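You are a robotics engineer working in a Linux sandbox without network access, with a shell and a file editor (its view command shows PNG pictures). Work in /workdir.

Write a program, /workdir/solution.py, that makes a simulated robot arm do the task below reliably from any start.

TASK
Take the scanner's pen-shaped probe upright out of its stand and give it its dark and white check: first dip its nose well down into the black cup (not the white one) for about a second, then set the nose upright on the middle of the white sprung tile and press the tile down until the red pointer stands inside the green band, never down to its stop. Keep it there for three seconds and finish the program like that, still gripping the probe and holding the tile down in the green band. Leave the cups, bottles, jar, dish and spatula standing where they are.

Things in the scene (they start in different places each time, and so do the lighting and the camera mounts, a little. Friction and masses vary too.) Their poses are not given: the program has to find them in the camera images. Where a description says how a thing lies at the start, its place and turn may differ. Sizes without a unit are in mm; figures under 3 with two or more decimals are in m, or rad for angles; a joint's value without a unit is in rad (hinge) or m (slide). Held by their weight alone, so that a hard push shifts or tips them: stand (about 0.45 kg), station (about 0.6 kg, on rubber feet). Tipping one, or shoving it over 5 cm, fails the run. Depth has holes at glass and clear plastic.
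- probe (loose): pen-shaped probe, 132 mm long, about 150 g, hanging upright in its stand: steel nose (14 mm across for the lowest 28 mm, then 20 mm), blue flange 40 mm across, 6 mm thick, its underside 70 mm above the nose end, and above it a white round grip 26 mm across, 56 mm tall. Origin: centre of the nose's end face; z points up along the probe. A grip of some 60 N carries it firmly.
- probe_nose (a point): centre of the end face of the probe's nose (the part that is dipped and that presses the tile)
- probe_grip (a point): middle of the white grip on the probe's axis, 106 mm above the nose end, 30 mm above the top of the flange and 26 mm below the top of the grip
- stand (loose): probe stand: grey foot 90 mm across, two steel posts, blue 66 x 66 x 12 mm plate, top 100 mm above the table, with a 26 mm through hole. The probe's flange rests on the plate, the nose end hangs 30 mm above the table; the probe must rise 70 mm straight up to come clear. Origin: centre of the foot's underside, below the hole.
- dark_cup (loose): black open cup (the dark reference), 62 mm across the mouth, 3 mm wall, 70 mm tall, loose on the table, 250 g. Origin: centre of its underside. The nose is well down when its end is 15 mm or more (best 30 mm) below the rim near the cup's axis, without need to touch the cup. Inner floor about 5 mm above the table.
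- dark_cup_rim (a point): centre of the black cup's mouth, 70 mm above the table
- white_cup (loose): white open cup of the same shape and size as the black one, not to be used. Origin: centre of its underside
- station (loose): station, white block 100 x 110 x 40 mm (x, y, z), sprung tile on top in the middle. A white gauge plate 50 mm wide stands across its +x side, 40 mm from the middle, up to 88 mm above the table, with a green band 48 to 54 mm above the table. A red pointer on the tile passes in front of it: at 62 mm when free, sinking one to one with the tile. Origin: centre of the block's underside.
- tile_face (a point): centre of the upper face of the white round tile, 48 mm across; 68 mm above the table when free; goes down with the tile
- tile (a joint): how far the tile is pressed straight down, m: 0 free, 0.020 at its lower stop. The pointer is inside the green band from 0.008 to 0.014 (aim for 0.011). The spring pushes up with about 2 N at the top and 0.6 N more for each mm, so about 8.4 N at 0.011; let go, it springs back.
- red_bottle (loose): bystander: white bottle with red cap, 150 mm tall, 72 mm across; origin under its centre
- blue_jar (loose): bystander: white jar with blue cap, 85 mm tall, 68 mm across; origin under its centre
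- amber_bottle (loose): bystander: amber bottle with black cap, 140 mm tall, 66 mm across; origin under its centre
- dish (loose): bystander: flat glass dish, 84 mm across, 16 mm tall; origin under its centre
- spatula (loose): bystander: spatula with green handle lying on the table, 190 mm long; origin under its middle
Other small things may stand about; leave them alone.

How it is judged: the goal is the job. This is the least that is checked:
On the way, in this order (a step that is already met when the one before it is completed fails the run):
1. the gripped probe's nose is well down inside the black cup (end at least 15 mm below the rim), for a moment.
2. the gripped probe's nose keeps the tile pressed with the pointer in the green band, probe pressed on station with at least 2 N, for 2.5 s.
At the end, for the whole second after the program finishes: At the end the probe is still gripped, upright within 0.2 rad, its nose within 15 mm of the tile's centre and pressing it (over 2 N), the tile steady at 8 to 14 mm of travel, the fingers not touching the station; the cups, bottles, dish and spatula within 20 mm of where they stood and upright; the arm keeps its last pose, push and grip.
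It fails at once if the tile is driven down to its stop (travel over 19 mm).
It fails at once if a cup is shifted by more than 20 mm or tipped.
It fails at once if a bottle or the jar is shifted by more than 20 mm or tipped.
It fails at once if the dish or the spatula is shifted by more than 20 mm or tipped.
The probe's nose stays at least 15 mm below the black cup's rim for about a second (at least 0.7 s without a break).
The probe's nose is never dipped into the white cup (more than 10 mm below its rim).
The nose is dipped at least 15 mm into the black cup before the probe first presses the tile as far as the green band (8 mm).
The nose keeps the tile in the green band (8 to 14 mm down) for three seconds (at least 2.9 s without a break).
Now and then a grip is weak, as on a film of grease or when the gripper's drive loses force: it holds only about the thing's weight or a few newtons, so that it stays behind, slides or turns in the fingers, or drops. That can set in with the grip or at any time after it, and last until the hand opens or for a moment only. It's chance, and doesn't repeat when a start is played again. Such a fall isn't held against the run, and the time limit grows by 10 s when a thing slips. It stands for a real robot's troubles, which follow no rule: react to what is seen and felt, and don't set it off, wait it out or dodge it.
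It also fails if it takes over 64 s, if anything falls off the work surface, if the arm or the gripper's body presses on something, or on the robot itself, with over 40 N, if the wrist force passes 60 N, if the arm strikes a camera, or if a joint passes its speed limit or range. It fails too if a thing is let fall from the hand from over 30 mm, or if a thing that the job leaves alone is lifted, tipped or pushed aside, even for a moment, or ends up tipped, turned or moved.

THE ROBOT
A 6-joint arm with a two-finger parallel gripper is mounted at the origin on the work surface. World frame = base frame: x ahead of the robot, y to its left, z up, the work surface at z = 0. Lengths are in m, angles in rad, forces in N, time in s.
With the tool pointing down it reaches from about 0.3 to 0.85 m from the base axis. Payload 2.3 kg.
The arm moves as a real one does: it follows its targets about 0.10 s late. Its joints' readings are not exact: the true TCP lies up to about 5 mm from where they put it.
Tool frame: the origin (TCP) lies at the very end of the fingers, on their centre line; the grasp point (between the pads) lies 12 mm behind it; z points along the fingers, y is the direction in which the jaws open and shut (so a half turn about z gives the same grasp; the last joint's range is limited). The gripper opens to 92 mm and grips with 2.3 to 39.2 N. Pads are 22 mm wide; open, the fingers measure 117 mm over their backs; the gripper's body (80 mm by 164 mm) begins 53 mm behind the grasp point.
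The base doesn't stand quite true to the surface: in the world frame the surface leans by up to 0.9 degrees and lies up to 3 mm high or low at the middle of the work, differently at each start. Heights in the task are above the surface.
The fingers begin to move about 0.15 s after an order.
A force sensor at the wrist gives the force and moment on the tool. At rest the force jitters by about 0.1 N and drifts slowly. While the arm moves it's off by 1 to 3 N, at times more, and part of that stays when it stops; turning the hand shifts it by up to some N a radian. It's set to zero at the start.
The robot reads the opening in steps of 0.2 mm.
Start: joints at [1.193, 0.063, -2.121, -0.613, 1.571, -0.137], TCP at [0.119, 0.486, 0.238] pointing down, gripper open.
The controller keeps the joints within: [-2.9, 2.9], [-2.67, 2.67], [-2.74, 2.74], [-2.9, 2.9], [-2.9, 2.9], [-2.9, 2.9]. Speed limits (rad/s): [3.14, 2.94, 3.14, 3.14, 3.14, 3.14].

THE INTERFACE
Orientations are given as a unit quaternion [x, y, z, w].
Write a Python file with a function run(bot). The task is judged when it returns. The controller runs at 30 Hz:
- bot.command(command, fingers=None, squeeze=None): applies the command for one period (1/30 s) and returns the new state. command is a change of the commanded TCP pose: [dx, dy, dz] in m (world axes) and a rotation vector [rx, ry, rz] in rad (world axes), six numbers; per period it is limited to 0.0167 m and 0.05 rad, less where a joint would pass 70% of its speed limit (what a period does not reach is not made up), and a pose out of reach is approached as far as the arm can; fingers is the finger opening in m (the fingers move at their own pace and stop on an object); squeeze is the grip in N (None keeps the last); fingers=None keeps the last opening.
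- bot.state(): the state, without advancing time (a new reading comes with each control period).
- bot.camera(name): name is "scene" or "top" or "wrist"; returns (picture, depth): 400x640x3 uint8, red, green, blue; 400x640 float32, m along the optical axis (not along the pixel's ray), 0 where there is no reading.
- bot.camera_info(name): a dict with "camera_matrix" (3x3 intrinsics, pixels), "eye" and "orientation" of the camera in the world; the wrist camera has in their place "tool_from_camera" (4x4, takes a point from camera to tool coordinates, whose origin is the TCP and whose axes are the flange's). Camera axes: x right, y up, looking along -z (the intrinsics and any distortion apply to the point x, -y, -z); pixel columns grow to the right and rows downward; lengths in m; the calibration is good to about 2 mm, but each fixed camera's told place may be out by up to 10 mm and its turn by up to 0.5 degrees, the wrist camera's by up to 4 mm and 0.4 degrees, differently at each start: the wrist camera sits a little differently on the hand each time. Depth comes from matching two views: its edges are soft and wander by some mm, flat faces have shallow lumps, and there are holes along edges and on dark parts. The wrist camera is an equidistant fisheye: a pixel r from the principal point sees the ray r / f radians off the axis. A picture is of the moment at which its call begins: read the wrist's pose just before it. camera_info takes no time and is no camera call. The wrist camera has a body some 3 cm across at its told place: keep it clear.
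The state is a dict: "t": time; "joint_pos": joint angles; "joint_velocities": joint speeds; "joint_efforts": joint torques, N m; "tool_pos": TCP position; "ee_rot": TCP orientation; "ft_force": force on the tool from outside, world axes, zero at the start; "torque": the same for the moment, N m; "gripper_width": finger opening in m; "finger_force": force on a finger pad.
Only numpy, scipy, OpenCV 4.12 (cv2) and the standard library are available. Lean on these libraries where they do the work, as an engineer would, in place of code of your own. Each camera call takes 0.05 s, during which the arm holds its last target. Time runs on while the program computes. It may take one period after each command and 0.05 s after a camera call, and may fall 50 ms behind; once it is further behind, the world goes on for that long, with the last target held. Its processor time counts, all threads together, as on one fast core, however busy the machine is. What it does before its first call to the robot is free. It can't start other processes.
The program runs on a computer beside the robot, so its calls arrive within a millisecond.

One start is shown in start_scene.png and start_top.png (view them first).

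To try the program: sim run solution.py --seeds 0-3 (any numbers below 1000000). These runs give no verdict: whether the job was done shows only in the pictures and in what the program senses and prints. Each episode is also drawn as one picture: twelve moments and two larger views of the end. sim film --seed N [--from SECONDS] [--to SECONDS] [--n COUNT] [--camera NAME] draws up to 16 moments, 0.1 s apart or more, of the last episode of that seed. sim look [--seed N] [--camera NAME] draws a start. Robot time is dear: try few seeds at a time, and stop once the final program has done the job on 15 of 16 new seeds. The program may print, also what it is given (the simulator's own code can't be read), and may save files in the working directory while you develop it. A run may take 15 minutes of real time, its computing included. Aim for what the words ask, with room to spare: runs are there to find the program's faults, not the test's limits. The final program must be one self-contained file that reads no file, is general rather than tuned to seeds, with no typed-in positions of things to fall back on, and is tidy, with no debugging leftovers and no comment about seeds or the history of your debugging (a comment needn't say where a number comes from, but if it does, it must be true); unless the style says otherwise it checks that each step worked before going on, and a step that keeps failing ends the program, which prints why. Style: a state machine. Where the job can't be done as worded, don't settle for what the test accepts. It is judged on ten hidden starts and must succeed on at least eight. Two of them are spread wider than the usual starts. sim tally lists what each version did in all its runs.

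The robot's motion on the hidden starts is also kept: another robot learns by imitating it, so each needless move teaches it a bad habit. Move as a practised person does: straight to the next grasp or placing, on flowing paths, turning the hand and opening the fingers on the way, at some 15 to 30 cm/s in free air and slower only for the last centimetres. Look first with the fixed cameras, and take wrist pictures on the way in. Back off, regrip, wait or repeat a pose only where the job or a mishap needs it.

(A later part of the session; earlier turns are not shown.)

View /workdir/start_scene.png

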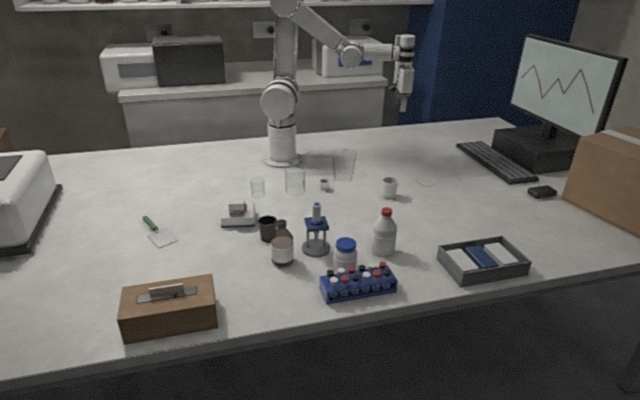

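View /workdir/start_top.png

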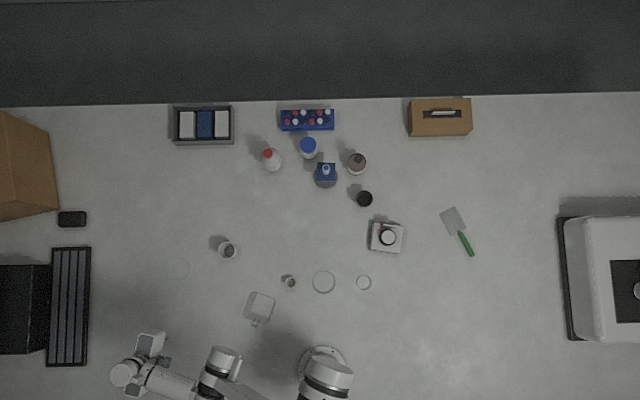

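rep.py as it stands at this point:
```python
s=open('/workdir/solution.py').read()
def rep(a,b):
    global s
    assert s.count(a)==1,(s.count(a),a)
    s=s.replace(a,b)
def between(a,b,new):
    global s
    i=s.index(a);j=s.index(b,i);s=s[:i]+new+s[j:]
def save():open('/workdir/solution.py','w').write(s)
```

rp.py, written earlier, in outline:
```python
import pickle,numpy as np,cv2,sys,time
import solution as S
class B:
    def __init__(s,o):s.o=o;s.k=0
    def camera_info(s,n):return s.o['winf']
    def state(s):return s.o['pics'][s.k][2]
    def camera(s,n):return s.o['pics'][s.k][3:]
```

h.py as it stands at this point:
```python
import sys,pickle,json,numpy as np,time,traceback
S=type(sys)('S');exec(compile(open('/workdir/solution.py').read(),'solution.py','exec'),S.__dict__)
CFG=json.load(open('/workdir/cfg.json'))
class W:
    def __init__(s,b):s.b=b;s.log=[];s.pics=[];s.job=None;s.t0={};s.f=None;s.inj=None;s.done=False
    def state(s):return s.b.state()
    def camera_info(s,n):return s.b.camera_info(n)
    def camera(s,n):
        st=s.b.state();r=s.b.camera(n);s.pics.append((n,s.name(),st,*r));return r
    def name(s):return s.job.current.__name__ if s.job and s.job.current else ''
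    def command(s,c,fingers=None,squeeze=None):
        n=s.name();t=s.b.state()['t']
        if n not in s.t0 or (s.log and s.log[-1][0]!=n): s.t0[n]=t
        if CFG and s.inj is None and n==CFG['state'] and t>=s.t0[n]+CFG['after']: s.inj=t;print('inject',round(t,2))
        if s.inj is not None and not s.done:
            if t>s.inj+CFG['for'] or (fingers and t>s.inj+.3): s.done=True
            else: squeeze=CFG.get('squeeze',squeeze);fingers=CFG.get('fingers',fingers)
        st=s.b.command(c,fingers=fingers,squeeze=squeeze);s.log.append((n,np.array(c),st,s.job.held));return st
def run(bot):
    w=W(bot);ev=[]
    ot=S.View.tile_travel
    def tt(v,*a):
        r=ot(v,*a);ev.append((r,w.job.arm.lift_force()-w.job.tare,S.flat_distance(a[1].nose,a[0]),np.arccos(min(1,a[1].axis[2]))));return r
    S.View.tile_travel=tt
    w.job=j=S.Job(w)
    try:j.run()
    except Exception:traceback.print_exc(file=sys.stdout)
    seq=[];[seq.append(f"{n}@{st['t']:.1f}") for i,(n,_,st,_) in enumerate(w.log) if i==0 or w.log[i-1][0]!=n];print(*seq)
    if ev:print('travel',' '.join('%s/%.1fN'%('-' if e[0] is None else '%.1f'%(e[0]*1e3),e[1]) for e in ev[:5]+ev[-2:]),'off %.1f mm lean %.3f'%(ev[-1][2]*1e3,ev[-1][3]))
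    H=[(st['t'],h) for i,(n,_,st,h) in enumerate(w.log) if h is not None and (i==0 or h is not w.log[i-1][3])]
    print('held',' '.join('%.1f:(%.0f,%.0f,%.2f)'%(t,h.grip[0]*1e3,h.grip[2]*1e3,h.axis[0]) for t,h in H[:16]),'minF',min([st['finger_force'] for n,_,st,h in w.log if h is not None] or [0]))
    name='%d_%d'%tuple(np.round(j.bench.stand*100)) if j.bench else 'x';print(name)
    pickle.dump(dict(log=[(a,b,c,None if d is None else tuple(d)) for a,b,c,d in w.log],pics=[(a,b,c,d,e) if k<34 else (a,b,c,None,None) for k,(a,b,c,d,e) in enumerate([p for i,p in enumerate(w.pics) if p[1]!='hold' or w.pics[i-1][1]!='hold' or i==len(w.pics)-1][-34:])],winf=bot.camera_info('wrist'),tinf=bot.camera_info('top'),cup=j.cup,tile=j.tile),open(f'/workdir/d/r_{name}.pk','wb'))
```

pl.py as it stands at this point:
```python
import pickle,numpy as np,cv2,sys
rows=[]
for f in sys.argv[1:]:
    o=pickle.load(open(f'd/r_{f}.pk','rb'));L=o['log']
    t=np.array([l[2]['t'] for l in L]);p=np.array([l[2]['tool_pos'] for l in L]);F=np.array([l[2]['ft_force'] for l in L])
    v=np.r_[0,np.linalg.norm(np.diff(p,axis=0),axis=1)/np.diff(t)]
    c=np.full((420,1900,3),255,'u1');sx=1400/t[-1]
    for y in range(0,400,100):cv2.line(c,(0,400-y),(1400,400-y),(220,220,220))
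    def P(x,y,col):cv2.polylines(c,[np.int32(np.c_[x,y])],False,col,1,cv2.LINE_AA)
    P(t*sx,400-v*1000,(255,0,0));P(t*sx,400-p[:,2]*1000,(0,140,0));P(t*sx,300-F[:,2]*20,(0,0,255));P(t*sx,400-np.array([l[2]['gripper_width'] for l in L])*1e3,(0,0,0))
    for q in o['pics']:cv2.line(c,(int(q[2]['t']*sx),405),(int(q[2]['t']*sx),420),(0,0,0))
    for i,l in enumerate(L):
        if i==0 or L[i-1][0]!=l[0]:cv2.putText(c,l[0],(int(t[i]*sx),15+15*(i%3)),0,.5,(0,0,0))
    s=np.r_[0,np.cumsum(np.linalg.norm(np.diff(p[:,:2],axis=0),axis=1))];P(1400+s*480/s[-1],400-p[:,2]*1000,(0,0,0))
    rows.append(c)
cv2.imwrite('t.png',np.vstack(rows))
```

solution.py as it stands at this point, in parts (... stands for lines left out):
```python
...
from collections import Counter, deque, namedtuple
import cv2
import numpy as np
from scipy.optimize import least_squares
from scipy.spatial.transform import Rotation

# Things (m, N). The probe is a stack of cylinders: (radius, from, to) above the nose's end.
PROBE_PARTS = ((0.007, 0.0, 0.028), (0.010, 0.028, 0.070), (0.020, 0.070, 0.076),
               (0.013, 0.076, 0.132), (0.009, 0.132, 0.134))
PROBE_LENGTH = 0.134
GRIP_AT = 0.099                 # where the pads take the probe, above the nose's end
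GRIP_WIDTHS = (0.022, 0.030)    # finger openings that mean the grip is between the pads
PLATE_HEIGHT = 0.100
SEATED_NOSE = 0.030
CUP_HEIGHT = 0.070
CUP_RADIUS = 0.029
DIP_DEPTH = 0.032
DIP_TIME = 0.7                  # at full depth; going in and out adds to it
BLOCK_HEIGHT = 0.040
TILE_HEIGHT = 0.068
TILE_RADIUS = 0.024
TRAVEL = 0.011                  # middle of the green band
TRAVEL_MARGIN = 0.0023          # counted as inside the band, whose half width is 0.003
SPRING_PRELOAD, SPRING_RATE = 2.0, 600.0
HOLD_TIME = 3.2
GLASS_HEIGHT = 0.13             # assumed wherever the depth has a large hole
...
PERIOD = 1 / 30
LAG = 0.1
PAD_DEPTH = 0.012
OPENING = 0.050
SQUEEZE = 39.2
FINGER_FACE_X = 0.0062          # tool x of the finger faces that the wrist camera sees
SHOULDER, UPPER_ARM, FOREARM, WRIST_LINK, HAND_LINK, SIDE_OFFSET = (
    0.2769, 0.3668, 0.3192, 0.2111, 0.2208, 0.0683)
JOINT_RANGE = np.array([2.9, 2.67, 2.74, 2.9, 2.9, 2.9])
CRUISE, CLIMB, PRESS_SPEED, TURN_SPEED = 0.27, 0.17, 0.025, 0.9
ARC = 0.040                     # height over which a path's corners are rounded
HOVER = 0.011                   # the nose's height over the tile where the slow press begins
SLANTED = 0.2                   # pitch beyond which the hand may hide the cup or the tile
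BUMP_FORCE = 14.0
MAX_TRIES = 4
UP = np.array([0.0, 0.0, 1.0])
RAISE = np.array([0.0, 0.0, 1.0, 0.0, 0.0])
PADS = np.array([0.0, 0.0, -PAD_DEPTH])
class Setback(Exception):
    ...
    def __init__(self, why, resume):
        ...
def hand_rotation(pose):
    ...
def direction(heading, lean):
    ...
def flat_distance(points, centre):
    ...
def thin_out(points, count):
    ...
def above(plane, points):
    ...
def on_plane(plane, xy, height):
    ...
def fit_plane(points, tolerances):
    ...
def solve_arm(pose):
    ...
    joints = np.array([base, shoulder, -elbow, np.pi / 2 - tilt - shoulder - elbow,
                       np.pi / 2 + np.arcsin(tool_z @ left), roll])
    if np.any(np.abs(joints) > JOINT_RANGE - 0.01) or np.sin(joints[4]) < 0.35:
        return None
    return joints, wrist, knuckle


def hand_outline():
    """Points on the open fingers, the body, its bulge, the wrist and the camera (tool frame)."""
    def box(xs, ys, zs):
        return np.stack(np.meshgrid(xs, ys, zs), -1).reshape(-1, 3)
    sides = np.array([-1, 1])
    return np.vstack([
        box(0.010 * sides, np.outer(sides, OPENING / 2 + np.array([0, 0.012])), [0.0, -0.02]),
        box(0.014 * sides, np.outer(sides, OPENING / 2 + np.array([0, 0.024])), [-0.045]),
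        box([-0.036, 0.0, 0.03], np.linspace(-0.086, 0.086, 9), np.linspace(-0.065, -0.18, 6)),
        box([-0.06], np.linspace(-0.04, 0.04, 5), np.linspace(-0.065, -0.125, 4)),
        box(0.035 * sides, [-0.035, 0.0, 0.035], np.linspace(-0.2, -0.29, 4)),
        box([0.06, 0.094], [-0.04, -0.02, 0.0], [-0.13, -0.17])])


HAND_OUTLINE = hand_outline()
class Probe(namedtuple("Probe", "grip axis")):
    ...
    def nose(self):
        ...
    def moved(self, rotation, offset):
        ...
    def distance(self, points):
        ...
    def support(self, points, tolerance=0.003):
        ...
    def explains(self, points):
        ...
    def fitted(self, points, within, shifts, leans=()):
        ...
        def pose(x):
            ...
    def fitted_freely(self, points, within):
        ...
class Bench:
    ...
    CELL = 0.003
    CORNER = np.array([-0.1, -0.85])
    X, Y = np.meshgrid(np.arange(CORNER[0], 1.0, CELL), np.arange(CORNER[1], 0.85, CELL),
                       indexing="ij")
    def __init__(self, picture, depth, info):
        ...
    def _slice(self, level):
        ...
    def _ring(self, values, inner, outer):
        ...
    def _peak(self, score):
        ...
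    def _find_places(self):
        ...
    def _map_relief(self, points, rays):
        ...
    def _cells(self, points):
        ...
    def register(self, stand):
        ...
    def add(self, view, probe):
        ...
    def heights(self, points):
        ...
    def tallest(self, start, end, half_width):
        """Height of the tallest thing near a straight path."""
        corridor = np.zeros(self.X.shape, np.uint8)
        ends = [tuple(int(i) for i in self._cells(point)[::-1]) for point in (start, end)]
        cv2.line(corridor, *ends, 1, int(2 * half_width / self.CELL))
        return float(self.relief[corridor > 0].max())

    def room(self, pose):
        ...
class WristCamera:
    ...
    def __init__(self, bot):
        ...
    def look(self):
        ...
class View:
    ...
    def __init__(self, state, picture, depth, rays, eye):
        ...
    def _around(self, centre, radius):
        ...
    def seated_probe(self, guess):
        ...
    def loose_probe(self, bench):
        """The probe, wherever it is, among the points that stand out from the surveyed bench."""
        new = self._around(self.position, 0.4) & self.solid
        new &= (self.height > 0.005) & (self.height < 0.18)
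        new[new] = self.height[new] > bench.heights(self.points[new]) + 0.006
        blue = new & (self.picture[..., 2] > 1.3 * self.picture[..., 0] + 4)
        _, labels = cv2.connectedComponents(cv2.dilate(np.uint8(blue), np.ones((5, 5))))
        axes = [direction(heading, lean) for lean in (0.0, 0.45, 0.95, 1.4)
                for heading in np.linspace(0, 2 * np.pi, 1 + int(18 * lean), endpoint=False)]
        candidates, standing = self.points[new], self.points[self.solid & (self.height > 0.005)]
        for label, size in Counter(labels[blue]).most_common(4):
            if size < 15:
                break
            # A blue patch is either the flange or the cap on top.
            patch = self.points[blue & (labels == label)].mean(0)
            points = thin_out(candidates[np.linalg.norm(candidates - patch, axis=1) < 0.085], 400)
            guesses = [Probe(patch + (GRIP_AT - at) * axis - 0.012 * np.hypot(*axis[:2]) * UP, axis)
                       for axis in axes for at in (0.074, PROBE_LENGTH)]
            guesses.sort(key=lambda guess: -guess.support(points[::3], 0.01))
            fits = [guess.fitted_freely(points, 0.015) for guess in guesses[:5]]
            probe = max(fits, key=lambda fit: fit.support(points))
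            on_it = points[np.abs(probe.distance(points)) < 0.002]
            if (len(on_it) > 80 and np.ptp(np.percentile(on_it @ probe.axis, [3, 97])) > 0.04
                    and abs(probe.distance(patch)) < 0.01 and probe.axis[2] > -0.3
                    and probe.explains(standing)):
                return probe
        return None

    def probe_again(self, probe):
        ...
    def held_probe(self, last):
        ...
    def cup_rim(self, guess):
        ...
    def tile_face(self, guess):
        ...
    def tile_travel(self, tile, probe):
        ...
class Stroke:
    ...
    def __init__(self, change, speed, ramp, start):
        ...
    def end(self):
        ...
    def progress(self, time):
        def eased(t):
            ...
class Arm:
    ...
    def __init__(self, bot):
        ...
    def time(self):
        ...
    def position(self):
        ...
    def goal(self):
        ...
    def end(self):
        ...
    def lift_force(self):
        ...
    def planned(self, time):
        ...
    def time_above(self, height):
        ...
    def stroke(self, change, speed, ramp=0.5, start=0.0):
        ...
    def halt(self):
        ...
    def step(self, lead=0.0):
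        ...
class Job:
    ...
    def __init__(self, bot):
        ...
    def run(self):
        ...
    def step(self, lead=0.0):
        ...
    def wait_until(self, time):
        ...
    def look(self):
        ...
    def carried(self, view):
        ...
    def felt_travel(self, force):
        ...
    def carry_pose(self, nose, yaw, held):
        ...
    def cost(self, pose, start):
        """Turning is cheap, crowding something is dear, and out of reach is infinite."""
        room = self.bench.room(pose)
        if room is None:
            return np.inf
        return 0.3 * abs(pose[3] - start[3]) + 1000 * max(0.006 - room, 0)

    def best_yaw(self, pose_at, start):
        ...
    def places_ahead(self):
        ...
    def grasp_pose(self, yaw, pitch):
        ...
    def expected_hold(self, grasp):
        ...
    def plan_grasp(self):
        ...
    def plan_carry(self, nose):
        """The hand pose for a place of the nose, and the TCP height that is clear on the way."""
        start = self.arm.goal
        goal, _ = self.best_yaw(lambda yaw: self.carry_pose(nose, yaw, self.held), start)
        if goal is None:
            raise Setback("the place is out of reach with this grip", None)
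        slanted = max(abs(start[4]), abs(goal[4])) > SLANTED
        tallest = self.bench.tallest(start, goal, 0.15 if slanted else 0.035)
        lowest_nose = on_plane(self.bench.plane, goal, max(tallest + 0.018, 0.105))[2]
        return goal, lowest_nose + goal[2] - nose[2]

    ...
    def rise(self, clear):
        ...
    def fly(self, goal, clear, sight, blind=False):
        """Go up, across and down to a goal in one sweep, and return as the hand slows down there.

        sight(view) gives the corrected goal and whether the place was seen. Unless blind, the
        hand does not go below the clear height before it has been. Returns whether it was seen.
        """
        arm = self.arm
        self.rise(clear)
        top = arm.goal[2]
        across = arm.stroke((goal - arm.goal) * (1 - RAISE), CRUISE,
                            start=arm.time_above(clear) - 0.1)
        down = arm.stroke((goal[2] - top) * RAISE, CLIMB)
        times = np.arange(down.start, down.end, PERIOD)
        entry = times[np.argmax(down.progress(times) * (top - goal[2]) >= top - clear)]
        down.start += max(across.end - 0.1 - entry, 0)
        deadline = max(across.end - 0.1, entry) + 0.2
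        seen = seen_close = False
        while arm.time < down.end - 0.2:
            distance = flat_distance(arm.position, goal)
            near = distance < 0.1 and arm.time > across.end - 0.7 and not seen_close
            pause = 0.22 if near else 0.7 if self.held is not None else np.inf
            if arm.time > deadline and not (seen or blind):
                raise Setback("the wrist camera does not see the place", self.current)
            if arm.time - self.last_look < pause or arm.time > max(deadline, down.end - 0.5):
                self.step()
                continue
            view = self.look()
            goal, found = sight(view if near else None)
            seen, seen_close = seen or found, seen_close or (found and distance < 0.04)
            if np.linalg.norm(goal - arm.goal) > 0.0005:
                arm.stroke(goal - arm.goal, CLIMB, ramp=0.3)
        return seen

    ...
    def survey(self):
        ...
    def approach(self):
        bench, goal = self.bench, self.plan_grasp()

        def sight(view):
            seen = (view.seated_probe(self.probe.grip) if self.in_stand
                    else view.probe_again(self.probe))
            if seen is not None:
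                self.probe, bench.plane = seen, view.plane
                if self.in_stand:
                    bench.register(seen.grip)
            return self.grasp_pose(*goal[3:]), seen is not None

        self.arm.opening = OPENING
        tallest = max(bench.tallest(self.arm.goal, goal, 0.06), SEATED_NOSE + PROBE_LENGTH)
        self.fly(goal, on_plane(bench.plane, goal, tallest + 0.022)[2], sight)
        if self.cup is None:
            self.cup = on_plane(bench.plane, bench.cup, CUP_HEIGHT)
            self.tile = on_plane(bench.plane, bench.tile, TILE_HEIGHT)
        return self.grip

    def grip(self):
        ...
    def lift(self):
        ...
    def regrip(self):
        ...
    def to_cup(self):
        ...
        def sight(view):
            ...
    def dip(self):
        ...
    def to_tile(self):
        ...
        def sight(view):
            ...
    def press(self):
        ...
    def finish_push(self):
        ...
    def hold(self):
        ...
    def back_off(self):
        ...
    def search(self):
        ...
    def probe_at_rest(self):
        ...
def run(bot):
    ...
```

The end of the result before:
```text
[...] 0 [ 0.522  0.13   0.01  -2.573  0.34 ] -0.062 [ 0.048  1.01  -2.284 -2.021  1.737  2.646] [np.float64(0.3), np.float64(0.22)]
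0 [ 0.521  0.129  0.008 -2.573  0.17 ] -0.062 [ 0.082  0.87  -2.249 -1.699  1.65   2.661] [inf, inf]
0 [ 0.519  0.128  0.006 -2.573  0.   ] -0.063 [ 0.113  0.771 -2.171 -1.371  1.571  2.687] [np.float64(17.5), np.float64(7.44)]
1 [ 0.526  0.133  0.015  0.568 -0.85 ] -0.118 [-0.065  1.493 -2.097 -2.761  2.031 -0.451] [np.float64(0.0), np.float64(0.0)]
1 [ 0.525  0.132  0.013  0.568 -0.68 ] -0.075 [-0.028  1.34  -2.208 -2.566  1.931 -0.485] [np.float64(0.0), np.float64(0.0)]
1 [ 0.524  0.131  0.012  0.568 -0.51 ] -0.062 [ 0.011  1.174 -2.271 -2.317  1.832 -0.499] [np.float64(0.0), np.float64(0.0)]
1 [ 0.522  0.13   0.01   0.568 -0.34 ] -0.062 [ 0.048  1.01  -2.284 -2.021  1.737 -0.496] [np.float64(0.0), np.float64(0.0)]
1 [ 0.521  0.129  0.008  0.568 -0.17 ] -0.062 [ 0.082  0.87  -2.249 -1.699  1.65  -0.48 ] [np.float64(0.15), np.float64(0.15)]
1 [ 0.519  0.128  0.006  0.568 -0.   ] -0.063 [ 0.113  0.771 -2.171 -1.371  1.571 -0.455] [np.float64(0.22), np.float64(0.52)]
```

```bash
cd /workdir; python - <<'E'
from rep import *
rep("for lean in (0.0, 0.45, 0.95, 1.4)","for lean in (0.0, 0.45, 0.95, 1.35, 1.7)")
rep('''            probe = max(fits, key=lambda fit: fit.support(points))
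''','''            probe = max(fits, key=lambda fit: fit.support(points))
            reverse = Probe(probe.grip - 2 * (GRIP_AT - FLANGE_AT) * probe.axis, -probe.axis)
            probe = max(probe, reverse.fitted_freely(points, 0.015),
                        key=lambda fit: fit.support(points))
''')
rep("for at in (0.074, PROBE_LENGTH)","for at in (FLANGE_AT, PROBE_LENGTH)")
rep("GRIP_AT = 0.099 ","FLANGE_AT = 0.073\nGRIP_AT = 0.099 ")
save()
E
python rp.py 69_1;python rp.py 47_15 40_37 56_-29 | grep Probe
python - <<'E'
from rp import *
o,j,v=load('69_1');p=j.probe
P=v.points[v.solid&(v.height>.005)];P=P[np.linalg.norm(P-p.grip,axis=1)<.11]
c=np.full((500,900,3),255,'u1');al=(P-p.nose)@p.axis;r=np.linalg.norm(P-p.nose-al[:,None]*p.axis,axis=1)
for a,b in zip(al,r):cv2.circle(c,(int(100+a*5000),int(450-b*5000)),1,(255,0,0))
for R,lo,hi in S.PROBE_PARTS:cv2.rectangle(c,(int(100+lo*5000),450),(int(100+hi*5000),int(450-R*5000)),(0,0,255))
cv2.imwrite('t.png',np.hstack([c,cv2.resize(v.picture[...,::-1],(800,500))]))
E
```

View /workdir/t.png

```text
69_1 Probe(grip=array([0.556, 0.128, 0.023]), axis=array([-0.733,  0.67 , -0.116])) cup [0.415 0.249 0.078] tile [ 0.517 -0.177  0.072] stand [0.688 0.006]
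-1 [ 0.562  0.122  0.022 -0.741 -0.85 ] -0.117 [ 0.352  1.268 -2.01  -2.19   0.841  0.905] [np.float64(0.0), np.float64(0.0)]
-1 [ 0.561  0.123  0.021 -0.741 -0.68 ] -0.073 [ 0.307  1.135 -2.086 -2.034  0.995  0.932] [np.float64(0.0), np.float64(0.0)]
-1 [ 0.56   0.124  0.019 -0.741 -0.51 ] -0.036 [ 0.258  1.016 -2.122 -1.862  1.148  0.935] [np.float64(0.0), np.float64(0.0)]
-1 [ 0.559  0.126  0.018 -0.741 -0.34 ] 0.008 [ 0.206  0.914 -2.126 -1.673  1.297  0.919] [np.float64(0.0), np.float64(0.15)]
-1 [ 0.557  0.127  0.016 -0.741 -0.17 ] 0.007 [ 0.156  0.833 -2.102 -1.471  1.438  0.889] [np.float64(0.0), np.float64(0.22)]
-1 [ 0.556  0.128  0.014 -0.741 -0.   ] 0.007 [ 0.107  0.776 -2.053 -1.258  1.571  0.848] [np.float64(0.0), np.float64(0.3)]
0 [0.562 0.122 0.022 2.401 0.85 ] -0.117 [ 0.352  1.268 -2.01  -2.19   0.841 -2.237] [np.float64(0.0), np.float64(0.08)]
0 [0.561 0.123 0.021 2.401 0.68 ] -0.073 [ 0.307  1.135 -2.086 -2.034  0.995 -2.209] [np.float64(0.0), np.float64(0.15)]
0 [0.56  0.124 0.019 2.401 0.51 ] -0.036 [ 0.258  1.016 -2.122 -1.862  1.148 -2.207] [np.float64(0.0), np.float64(0.22)]
0 [0.559 0.126 0.018 2.401 0.34 ] 0.008 [ 0.206  0.914 -2.126 -1.673  1.297 -2.223] [np.float64(0.08), np.float64(0.3)]
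0 [0.557 0.127 0.016 2.401 0.17 ] 0.007 [ 0.156  0.833 -2.102 -1.471  1.438 -2.252] [inf, inf]
0 [0.556 0.128 0.014 2.401 0.   ] 0.007 [ 0.107  0.776 -2.053 -1.258  1.571 -2.294] [np.float64(75.86), inf]
47_15 Probe(grip=array([0.597, 0.02 , 0.016]), axis=array([ 0.662, -0.739, -0.125])) cup [ 0.67  -0.067  0.069] tile [0.559 0.353 0.07 ] stand [0.472 0.152]
40_37 Probe(grip=array([0.439, 0.194, 0.02 ]), axis=array([ 0.228, -0.965, -0.126])) cup [ 0.506 -0.212  0.074] tile [ 0.533 -0.332  0.072] stand [0.401 0.373]
56_-29 Probe(grip=array([0.519, 0.128, 0.015]), axis=array([-0.834, -0.535, -0.132])) cup [0.482 0.143 0.069] tile [0.521 0.029 0.066] stand [ 0.557 -0.286]
```

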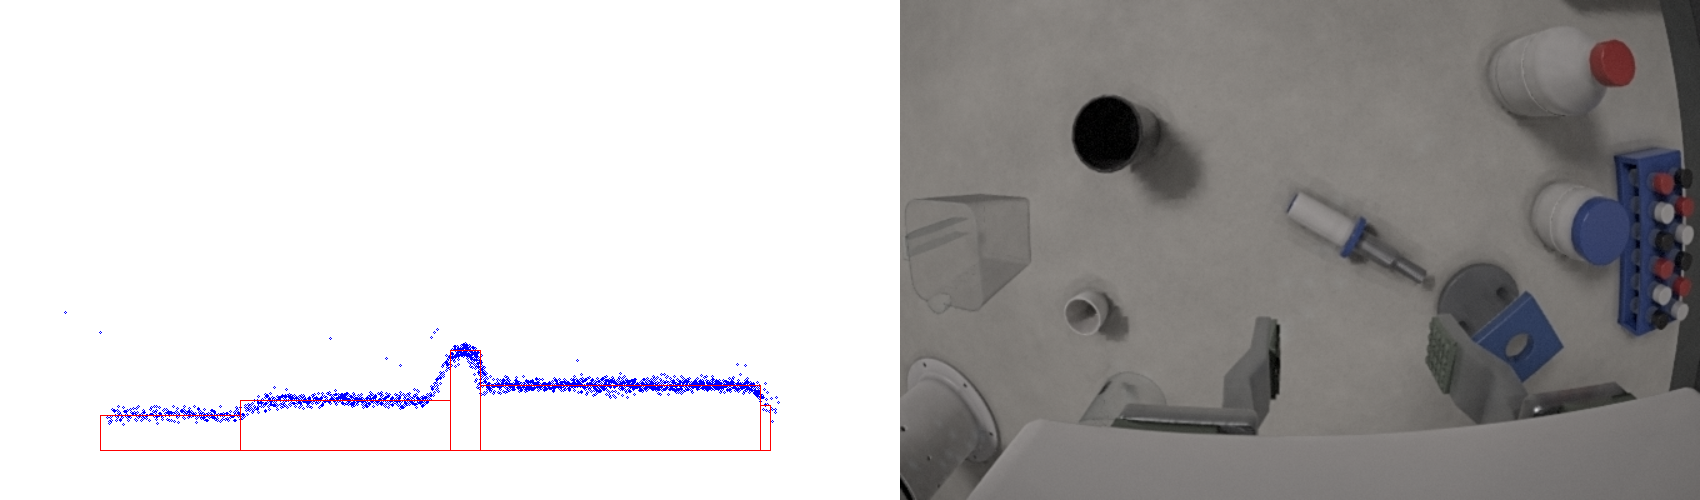

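```bash
cd /workdir; python - <<'E'
from rep import *
rep('''def hand_outline():''','''def swerve(start, end):
    """How far to bow a straight path outwards so that it does not pass close to the base."""
    points = np.linspace(start[:2], end[:2], 21)
    radii = flat_distance(points, (0, 0))
    nearest = radii.argmin()
    shortfall = min(INNER_REACH, radii[0], radii[-1]) - radii[nearest]
    return np.r_[points[nearest] * shortfall / radii[nearest], 0, 0, 0]


def hand_outline():''')
rep("JOINT_RANGE =","INNER_REACH = 0.33\nJOINT_RANGE =")
rep('''        cv2.line(corridor, *ends, 1, int(2 * half_width / self.CELL))''','''        half_width += np.linalg.norm(swerve(start, end))
        cv2.line(corridor, *ends, 1, int(2 * half_width / self.CELL))''')
rep('''        return 0.3 * abs(pose[3] - start[3]) + 1000 * max(0.006 - room, 0)
''','''        cost = 0.3 * abs(pose[3] - start[3]) + 1000 * max(0.006 - room, 0)
        if max(abs(start[4]), abs(pose[4])) > SLANTED and cost < 10:
            way = np.linspace(start, pose, 7)
            way[:, 2] = 0.27
            cost += 10 * any(solve_arm(passing) is None for passing in way)
        return cost

    def clear_height(self, goal, lowest):
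        """The TCP height, at least `lowest`, at which the hand passes over everything on its way."""
        way = np.linspace(self.arm.goal, goal, 15)
        way[:, 2] = lowest
        rooms = [room for room in map(self.bench.room, way) if room is not None]
        return lowest + max(0.02 - min(rooms, default=0.0), 0.0)
''')
rep("0.15 if slanted else 0.035","0.12 if slanted else 0.035")
rep("        return goal, lowest_nose + goal[2] - nose[2]","        return goal, self.clear_height(goal, lowest_nose + goal[2] - nose[2])")
rep('''        tallest = max(bench.tallest(self.arm.goal, goal, 0.06), SEATED_NOSE + PROBE_LENGTH)
        self.fly(goal, on_plane(bench.plane, goal, tallest + 0.022)[2], sight)
''','''        over_probe = on_plane(bench.plane, goal, SEATED_NOSE + PROBE_LENGTH + 0.022)[2]
        self.fly(goal, self.clear_height(goal, over_probe), sight)
''')
rep('''        top = arm.goal[2]
        across = arm.stroke((goal - arm.goal) * (1 - RAISE), CRUISE,
                            start=arm.time_above(clear) - 0.1)
''','''        top, bow = arm.goal[2], swerve(arm.goal, goal)
        across = arm.stroke((goal - arm.goal) * (1 - RAISE), CRUISE,
                            start=arm.time_above(clear) - 0.1)
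        half = (across.end - across.start) / 2
        arm.stroke(bow, np.inf, ramp=half, start=across.start)
        arm.stroke(-bow, np.inf, ramp=half, start=across.start + half)
''')
save()
E
sed -i "s/^    if ev:print/    if 0:pass\n    if ev:print/" h.py
sim run h.py --seeds 0,2,3 2>&1 | tail -n 40
```

```text
seed 0: ran (26.77 s, 0.54 s of it while the program computed)
  peaks (forces smoothed over 0.04 s; joint_speed as a share of its limit): {'wrist_N': 6.52, 'joint_speed': 0.52}
  printed:
    inject 5.56
    6.2 s, to_cup: the probe has left the fingers
    Done after 25.4 s: probe dipped, tile held in the green band.
    approach@0.3 grip@3.9 lift@4.6 to_cup@5.3 search@6.2 approach@7.8 grip@10.8 lift@11.3 to_cup@12.1 dip@16.0 to_tile@16.9 press@20.2 hold@21.1
    travel -/0.1N -/7.4N -/8.3N -/8.4N -/8.3N -/8.3N -/8.3N off 0.5 mm lean 0.002
    held 4.5:(-0,-12,0.00) 5.3:(-0,-11,-0.00) 11.3:(0,-9,-0.99) 11.3:(0,-7,-0.99) minF 0.0
    69_1
seed 2: ran (7.83 s, 0.3 s of it while the program computed)
  peaks (forces smoothed over 0.04 s; joint_speed as a share of its limit): {'wrist_N': 3.45, 'joint_speed': 0.29}
  printed:
    inject 4.62
    5.2 s, to_cup: the probe has left the fingers
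    6.5 s, approach: there is no room or reach to grip the probe where it is
    Giving up in 'approach': there is no room or reach to grip the probe where it is
    approach@0.3 grip@3.0 lift@3.6 to_cup@4.3 search@5.3
    held 3.5:(-0,-12,0.00) minF 0.0
    47_15
seed 3: ran (8.2 s, 0.3 s of it while the program computed)
  peaks (forces smoothed over 0.04 s; joint_speed as a share of its limit): {'wrist_N': 2.41, 'joint_speed': 0.37}
  printed:
    inject 4.88
    5.5 s, to_cup: the probe has left the fingers
    6.9 s, approach: there is no room or reach to grip the probe where it is
    Giving up in 'approach': there is no room or reach to grip the probe where it is
    approach@0.3 grip@3.3 lift@3.9 to_cup@4.6 search@5.5
    held 3.8:(-0,-12,0.00) 5.4:(16,31,-0.17) minF 0.0
    52_8
seed 0 drawn, picture: /workdir/pics/film_26_0.png
seed 2 drawn, picture: /workdir/pics/film_26_2.png
seed 3 drawn, picture: /workdir/pics/film_26_3.png
3 run
```

```bash
cd /workdir; python rp.py 47_15 52_8; python - <<'E'
import cv2,numpy as np
cv2.imwrite('t.png',np.vstack([cv2.imread(f'pics/film_26_{k}.png')[675:] for k in(0,2,3)]))
E
```

View /workdir/t.png

```text
47_15 Probe(grip=array([0.351, 0.043, 0.014]), axis=array([-0.688, -0.714, -0.132])) cup [ 0.671 -0.067  0.07 ] tile [0.56  0.353 0.07 ] stand [0.473 0.152]
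52_8 Probe(grip=array([0.308, 0.084, 0.011]), axis=array([-0.914, -0.385, -0.131])) cup [ 0.616 -0.188  0.069] tile [0.391 0.274 0.063] stand [0.52  0.085]
```

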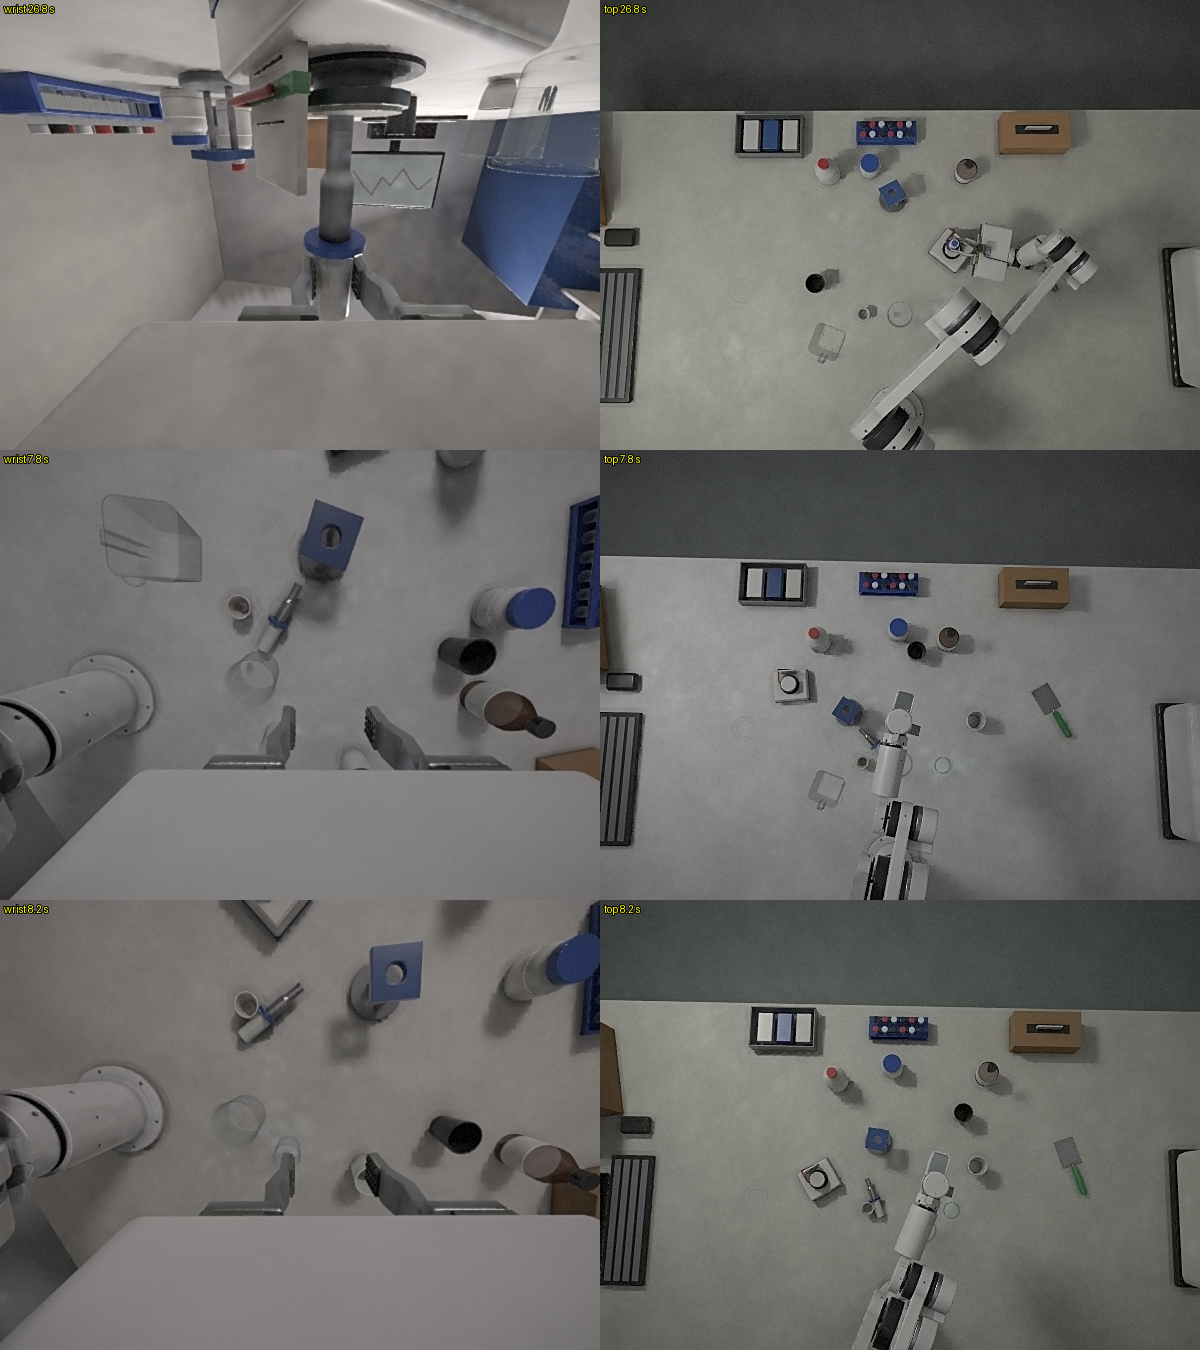

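```bash
cd /workdir; rm d/r_*; echo '{}' > cfg.json; sim run h.py --seeds 10-21 2>&1 | grep -v -E "drawn|printed"
```

```text
seed 10: ran (15.72 s, 0.21 s of it while the program computed)
  peaks (forces smoothed over 0.04 s; joint_speed as a share of its limit): {'wrist_N': 6.9, 'joint_speed': 0.57}
    Done after 14.4 s: probe dipped, tile held in the green band.
    approach@0.3 grip@3.4 lift@4.0 to_cup@4.7 dip@6.6 to_tile@7.5 press@9.9 hold@11.2
    travel 10.7/8.2N 10.7/8.2N 10.6/8.2N 10.8/8.2N 10.7/8.2N 10.6/8.3N 10.7/8.3N off 1.1 mm lean 0.005
    held 3.9:(0,-12,0.00) 4.0:(1,-11,-0.01) 9.0:(0,-11,0.00) minF 39.173622752599044
    48_1
seed 11: ran (19.11 s, 0.24 s of it while the program computed)
  peaks (forces smoothed over 0.04 s; joint_speed as a share of its limit): {'wrist_N': 6.56, 'joint_speed': 0.36}
    Done after 17.7 s: probe dipped, tile held in the green band.
    approach@0.3 grip@4.0 lift@4.7 to_cup@5.4 dip@8.2 to_tile@9.1 press@13.0 hold@14.3
    travel 10.0/7.9N 10.0/7.9N 10.0/8.0N 10.0/8.1N 10.0/8.0N 10.0/8.0N 10.0/8.0N off 0.9 mm lean 0.016
    held 4.6:(0,-12,0.00) 5.1:(-0,-11,0.02) minF 39.16918580108501
    50_-20
seed 12: ran (18.53 s, 0.18 s of it while the program computed)
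  peaks (forces smoothed over 0.04 s; joint_speed as a share of its limit): {'wrist_N': 7.02, 'joint_speed': 0.55}
    Done after 17.2 s: probe dipped, tile held in the green band.
    approach@0.3 grip@3.9 lift@4.5 to_cup@5.2 dip@8.4 to_tile@9.3 press@12.6 hold@13.9
    travel 10.4/8.1N 10.5/8.2N 10.5/8.1N 10.5/8.2N 10.5/8.2N 10.4/8.3N 10.5/8.2N off 1.2 mm lean 0.014
    held 4.4:(0,-12,-0.00) 9.2:(0,-11,0.02) minF 39.134727476900366
    61_-6
seed 13: ran (15.87 s, 0.15 s of it while the program computed)
  peaks (forces smoothed over 0.04 s; joint_speed as a share of its limit): {'wrist_N': 7.04, 'joint_speed': 0.55}
    Done after 14.6 s: probe dipped, tile held in the green band.
    approach@0.3 grip@2.6 lift@3.2 to_cup@3.9 dip@5.8 to_tile@6.7 press@10.0 hold@11.3
    travel 11.6/8.3N 11.6/8.3N 11.6/8.3N 11.5/8.3N 11.5/8.3N 11.5/8.3N 11.6/8.2N off 1.0 mm lean 0.011
    held 3.1:(0,-12,0.00) 12.7:(-0,-11,-0.01) minF 39.185593128204346
    46_30
seed 14: ran (15.9 s, 0.15 s of it while the program computed)
  peaks (forces smoothed over 0.04 s; joint_speed as a share of its limit): {'wrist_N': 7.57, 'joint_speed': 0.62}
    Done after 14.6 s: probe dipped, tile held in the green band.
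    approach@0.3 grip@3.2 lift@3.8 to_cup@4.6 dip@6.9 to_tile@7.8 press@10.0 hold@11.3
    travel 11.4/8.4N 11.3/8.5N 11.4/8.5N 11.4/8.4N 11.4/8.4N 11.3/8.4N 11.4/8.5N off 1.1 mm lean 0.003
    held 3.8:(-0,-12,0.00) minF 39.164069294929504
    48_3
seed 15: ran (19.22 s, 0.23 s of it while the program computed)
  peaks (forces smoothed over 0.04 s; joint_speed as a share of its limit): {'wrist_N': 6.9, 'joint_speed': 0.57}
    6.5 s, to_cup: the wrist camera does not see the place
    Done after 17.9 s: probe dipped, tile held in the green band.
    approach@0.3 grip@3.6 lift@4.2 to_cup@5.0 dip@8.3 to_tile@9.2 press@13.1 hold@14.4
    travel 9.6/7.8N 9.6/7.8N 9.6/7.8N 9.6/7.7N 10.7/8.7N 10.7/8.5N 10.7/8.5N off 1.0 mm lean 0.008
    held 4.2:(0,-12,0.00) 4.2:(1,-11,-0.01) minF 39.19860541820526
    67_9
seed 16: ran (16.76 s, 0.17 s of it while the program computed)
  peaks (forces smoothed over 0.04 s; joint_speed as a share of its limit): {'wrist_N': 6.21, 'joint_speed': 0.55}
    Done after 15.5 s: probe dipped, tile held in the green band.
    approach@0.3 grip@3.9 lift@4.5 to_cup@5.2 dip@7.5 to_tile@8.4 press@10.9 hold@12.2
    travel 10.2/8.0N 10.3/8.0N 10.2/8.0N 10.1/8.0N 10.2/8.0N 10.2/8.1N 10.2/8.1N off 1.0 mm lean 0.013
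    held 4.4:(-0,-12,-0.00) 8.3:(0,-11,0.01) minF 39.198060035705566
    66_-3
seed 17: ran (17.22 s, 0.15 s of it while the program computed)
  peaks (forces smoothed over 0.04 s; joint_speed as a share of its limit): {'wrist_N': 6.62, 'joint_speed': 0.58}
    Done after 15.9 s: probe dipped, tile held in the green band.
    approach@0.3 grip@4.0 lift@4.7 to_cup@5.4 dip@7.5 to_tile@8.3 press@11.3 hold@12.7
    travel 9.8/7.4N 9.8/7.4N 9.9/7.4N 9.9/7.3N 9.9/7.4N 9.8/7.3N 9.8/7.3N off 1.1 mm lean 0.012
    held 4.6:(-0,-12,0.00) 4.7:(1,-11,-0.01) minF 39.19818878173828
    47_-24
seed 18: ran (21.54 s, 0.14 s of it while the program computed)
  peaks (forces smoothed over 0.04 s; joint_speed as a share of its limit): {'wrist_N': 6.97, 'joint_speed': 0.43}
    4.2 s, lift: the probe slides in the fingers
    Done after 20.2 s: probe dipped, tile held in the green band.
    approach@0.3 grip@2.9 lift@3.5 regrip@4.3 grip@6.0 lift@6.7 to_cup@7.5 dip@11.0 to_tile@11.9 press@15.6 hold@16.9
    travel 8.9/6.4N 10.6/7.4N 10.6/7.5N 10.7/7.5N 10.7/7.5N 10.6/7.6N 10.6/7.6N off 1.2 mm lean 0.004
    held 3.4:(-0,-12,0.00) 3.5:(-0,-10,-0.01) 4.0:(0,-6,-0.01) 4.3:(-0,-3,0.00) 6.7:(0,-12,0.00) minF 14.346414059400558
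    53_24
seed 19: ran (16.77 s, 0.2 s of it while the program computed)
  peaks (forces smoothed over 0.04 s; joint_speed as a share of its limit): {'wrist_N': 6.48, 'joint_speed': 0.57}
    Done after 15.5 s: probe dipped, tile held in the green band.
    approach@0.3 grip@2.9 lift@3.5 to_cup@4.2 dip@7.3 to_tile@8.2 press@10.9 hold@12.2
    travel 10.1/7.7N 10.2/7.8N 10.2/7.8N 10.1/7.7N 10.2/7.7N 10.1/7.8N 10.2/7.8N off 1.0 mm lean 0.015
    held 3.4:(-0,-12,0.00) 3.5:(-0,-11,-0.01) minF 39.16662812232971
    53_28
seed 20: ran (18.15 s, 0.15 s of it while the program computed)
  peaks (forces smoothed over 0.04 s; joint_speed as a share of its limit): {'wrist_N': 6.26, 'joint_speed': 0.58}
    Done after 16.9 s: probe dipped, tile held in the green band.
    approach@0.3 grip@4.7 lift@5.3 to_cup@6.0 dip@9.0 to_tile@9.9 press@11.6 hold@12.9
    travel 8.5/7.0N 10.7/8.1N 10.7/8.2N 10.6/8.2N 10.7/8.2N 10.7/8.2N 10.6/8.2N off 2.1 mm lean 0.015
    held 5.2:(0,-12,0.00) 5.3:(0,-10,0.01) 7.6:(0,-11,0.03) 13.0:(0,-13,0.02) minF 35.64696192741394
    58_-35
seed 21: ran (19.04 s, 0.14 s of it while the program computed)
  peaks (forces smoothed over 0.04 s; joint_speed as a share of its limit): {'wrist_N': 6.0, 'joint_speed': 0.57}
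    Done after 17.7 s: probe dipped, tile held in the green band.
    approach@0.3 grip@4.3 lift@4.9 to_cup@5.7 dip@7.7 to_tile@8.6 press@13.0 hold@14.3
    travel 10.3/8.2N 10.3/8.1N 10.4/8.1N 10.3/8.2N 10.3/8.2N 10.2/8.2N 10.3/8.2N off 1.3 mm lean 0.012
    held 4.8:(0,-12,0.00) 4.9:(0,-10,0.01) minF 39.169434277891924
    64_-20
12 run
```

```bash
cd /workdir; python - <<'E'
from rep import *
rep("shortfall = min(INNER_REACH, radii[0], radii[-1]) - radii[nearest]","shortfall = max(min(INNER_REACH, radii[0], radii[-1]) - radii[nearest], 0.0)")
save()
from rp import *
for f,a,b in(('53_24',3.2,6.2),('58_-35',11.5,13.6)):
    o=pickle.load(open(f'd/r_{f}.pk','rb'))
    for l in o['log'][::2]:
        s=l[2]
        if a<s['t']<b:print(l[0],'%.2f z %.1f F %.1f ff %.1f w %.1f'%(s['t'],s['tool_pos'][2]*1e3,s['ft_force'][2],s['finger_force'],s['gripper_width']*1e3))
    print([(round(l[2]['t'],1),round(l[2]['finger_force'],1)) for l in o['log'][::8] if l[3] is not None])
o=pickle.load(open('d/r_67_9.pk','rb'));bot=B(o);cam=S.WristCamera(bot);L=[]
for k,p in enumerate(o['pics']):
    if p[1]=='to_cup':
        bot.k=k;v=cam.look();print(p[2]['t'],v.position-o['cup'],v.cup_rim(o['cup']));L.append(v.picture[100:360,150:500,::-1])
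cv2.imwrite('t.png',np.hstack(L[:5]))
E
```

View /workdir/t.png

```text
grip 3.24 z 126.2 F 0.3 ff 0.0 w 31.5
grip 3.31 z 126.2 F 0.2 ff 39.2 w 25.2
grip 3.38 z 126.3 F 0.3 ff 39.2 w 25.2
lift 3.49 z 126.2 F 1.0 ff 18.3 w 25.6
lift 3.56 z 126.0 F 1.6 ff 14.6 w 25.6
lift 3.62 z 126.0 F 1.2 ff 14.4 w 25.6
lift 3.69 z 126.0 F -0.4 ff 14.3 w 25.6
lift 3.76 z 127.4 F -1.8 ff 14.4 w 25.6
lift 3.83 z 132.4 F -1.9 ff 14.3 w 25.6
lift 3.89 z 140.7 F -1.5 ff 14.4 w 25.6
lift 4.01 z 160.5 F -0.3 ff 14.3 w 25.6
lift 4.08 z 171.1 F -1.3 ff 14.3 w 25.6
lift 4.14 z 182.9 F -1.6 ff 14.3 w 25.6
regrip 4.26 z 204.6 F -2.7 ff 14.4 w 25.6
regrip 4.33 z 215.3 F -1.3 ff 14.3 w 25.6
regrip 4.39 z 223.4 F -0.5 ff 14.3 w 25.6
regrip 4.46 z 226.1 F -0.2 ff 14.3 w 25.6
regrip 4.58 z 222.3 F -1.0 ff 14.3 w 25.6
regrip 4.64 z 220.3 F -1.0 ff 14.3 w 25.6
regrip 4.71 z 218.3 F -1.6 ff 14.3 w 25.6
regrip 4.78 z 216.6 F -1.3 ff 14.3 w 25.6
regrip 4.84 z 212.2 F 0.1 ff 14.3 w 25.6
regrip 4.91 z 203.8 F 0.5 ff 14.3 w 25.6
regrip 4.97 z 192.6 F -1.2 ff 14.3 w 25.6
regrip 5.04 z 180.3 F -2.5 ff 14.3 w 25.6
regrip 5.11 z 168.1 F -1.8 ff 14.3 w 25.6
regrip 5.17 z 156.5 F -0.9 ff 14.3 w 25.6
regrip 5.24 z 145.5 F -2.2 ff 14.3 w 25.6
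regrip 5.31 z 136.2 F -1.9 ff 14.3 w 25.6
regrip 5.38 z 129.8 F 1.6 ff 14.3 w 25.6
regrip 5.44 z 127.1 F 0.5 ff 14.3 w 25.6
regrip 5.51 z 127.2 F -1.5 ff 14.3 w 25.6
regrip 5.58 z 128.0 F -0.9 ff 14.3 w 25.6
regrip 5.64 z 128.9 F -0.6 ff 0.0 w 26.1
regrip 5.71 z 129.5 F -0.1 ff 0.0 w 31.9
regrip 5.78 z 129.7 F -0.3 ff 0.0 w 39.8
regrip 5.84 z 129.7 F -0.3 ff 0.0 w 47.0
regrip 5.91 z 129.7 F -0.4 ff 0.0 w 49.3
grip 6.03 z 129.7 F -0.2 ff 0.0 w 50.0
grip 6.09 z 129.5 F -0.3 ff 0.0 w 50.0
grip 6.16 z 128.7 F -0.0 ff 0.0 w 50.0
[(3.6, 14.4), (3.9, 14.4), (4.3, 14.4), (4.6, 14.3), (4.8, 14.3), (5.1, 14.3), (5.4, 14.3), (6.8, 39.1), (7.1, 39.1), (7.4, 39.1), (7.7, 39.1), (8.0, 39.1), (8.3, 39.1), (8.6, 39.1), (8.8, 39.1), (9.1, 39.1), (9.4, 39.1), (9.7, 39.1), (10.0, 39.1), (10.3, 39.1), (10.6, 39.1), (10.8, 39.1), (11.1, 39.1), (11.4, 39.1), (11.7, 39.1), (12.0, 39.1), (12.3, 39.1), (12.5, 39.1), (12.9, 39.1), (13.1, 39.1), (13.4, 39.1), (13.7, 39.1), (14.0, 39.1), (14.3, 39.1), (14.6, 39.1), (14.9, 39.1), (15.2, 39.1), (15.5, 39.1), (15.7, 39.1), (16.0, 39.1), (16.3, 39.1), (16.5, 39.1), (16.8, 39.1), (17.1, 39.1), (17.4, 39.1), (17.7, 39.1), (18.1, 39.1), (18.4, 39.1), (18.8, 39.1), (19.2, 39.1), (19.5, 39.1), (19.8, 39.1), (20.2, 39.1)]
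to_tile 11.52 z 176.3 F -1.0 ff 35.7 w 25.4
press 11.63 z 167.3 F -2.6 ff 35.7 w 25.4
press 11.70 z 167.8 F -1.9 ff 35.7 w 25.4
press 11.77 z 169.1 F -1.8 ff 35.7 w 25.4
press 11.83 z 169.6 F -1.8 ff 35.7 w 25.4
press 11.90 z 168.5 F -1.5 ff 35.7 w 25.4
press 11.97 z 165.9 F -1.4 ff 35.7 w 25.4
press 12.03 z 162.9 F -1.2 ff 35.7 w 25.4
press 12.10 z 160.2 F -1.5 ff 35.7 w 25.4
press 12.17 z 158.2 F -2.2 ff 35.7 w 25.4
press 12.23 z 156.7 F 0.4 ff 35.7 w 25.4
press 12.30 z 155.4 F 1.5 ff 35.7 w 25.4
press 12.37 z 153.9 F 2.3 ff 35.7 w 25.4
press 12.43 z 152.3 F 3.1 ff 35.7 w 25.4
press 12.50 z 150.6 F 2.4 ff 35.7 w 25.4
press 12.57 z 148.9 F 3.6 ff 39.2 w 25.2
press 12.63 z 147.4 F 4.5 ff 39.2 w 25.2
press 12.70 z 146.7 F 4.8 ff 39.2 w 25.2
press 12.77 z 146.7 F 5.4 ff 39.2 w 25.2
press 12.83 z 146.7 F 5.3 ff 39.2 w 25.2
hold 12.90 z 146.7 F 5.3 ff 39.2 w 25.2
hold 13.02 z 146.7 F 5.1 ff 39.2 w 25.2
hold 13.08 z 146.7 F 5.3 ff 39.2 w 25.2
hold 13.15 z 146.6 F 5.3 ff 39.2 w 25.2
hold 13.22 z 145.9 F 5.5 ff 39.2 w 25.2
hold 13.28 z 145.0 F 6.2 ff 39.2 w 25.2
hold 13.35 z 144.6 F 6.2 ff 39.2 w 25.2
hold 13.42 z 144.6 F 6.6 ff 39.2 w 25.2
hold 13.48 z 144.6 F 6.4 ff 39.2 w 25.2
[(5.2, 39.2), (5.5, 35.7), (5.8, 35.7), (6.1, 35.7), (6.4, 35.7), (6.7, 35.7), (7.0, 35.7), (7.2, 35.7), (7.5, 35.7), (7.8, 35.7), (8.2, 35.7), (8.5, 35.7), (8.7, 35.7), (9.0, 35.7), (9.3, 35.7), (9.6, 35.7), (9.9, 35.7), (10.2, 35.7), (10.4, 35.7), (10.8, 35.7), (11.1, 35.7), (11.4, 35.7), (11.7, 35.7), (12.0, 35.7), (12.2, 35.7), (12.5, 35.7), (12.8, 39.2), (13.1, 39.2), (13.3, 39.2), (13.7, 39.2), (14.0, 39.2), (14.4, 39.2), (14.8, 39.2), (15.1, 39.2), (15.5, 39.2), (15.9, 39.2), (16.2, 39.2), (16.6, 39.2)]
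5.6833 [-0.057 -0.218  0.218] None
6.4667 [-0.077 -0.056  0.196] [0.58  0.267 0.076]
6.8833 [ 0.001 -0.006  0.136] [0.582 0.268 0.076]
7.6667 [-0.073 -0.034  0.19 ] [0.58  0.267 0.076]
```

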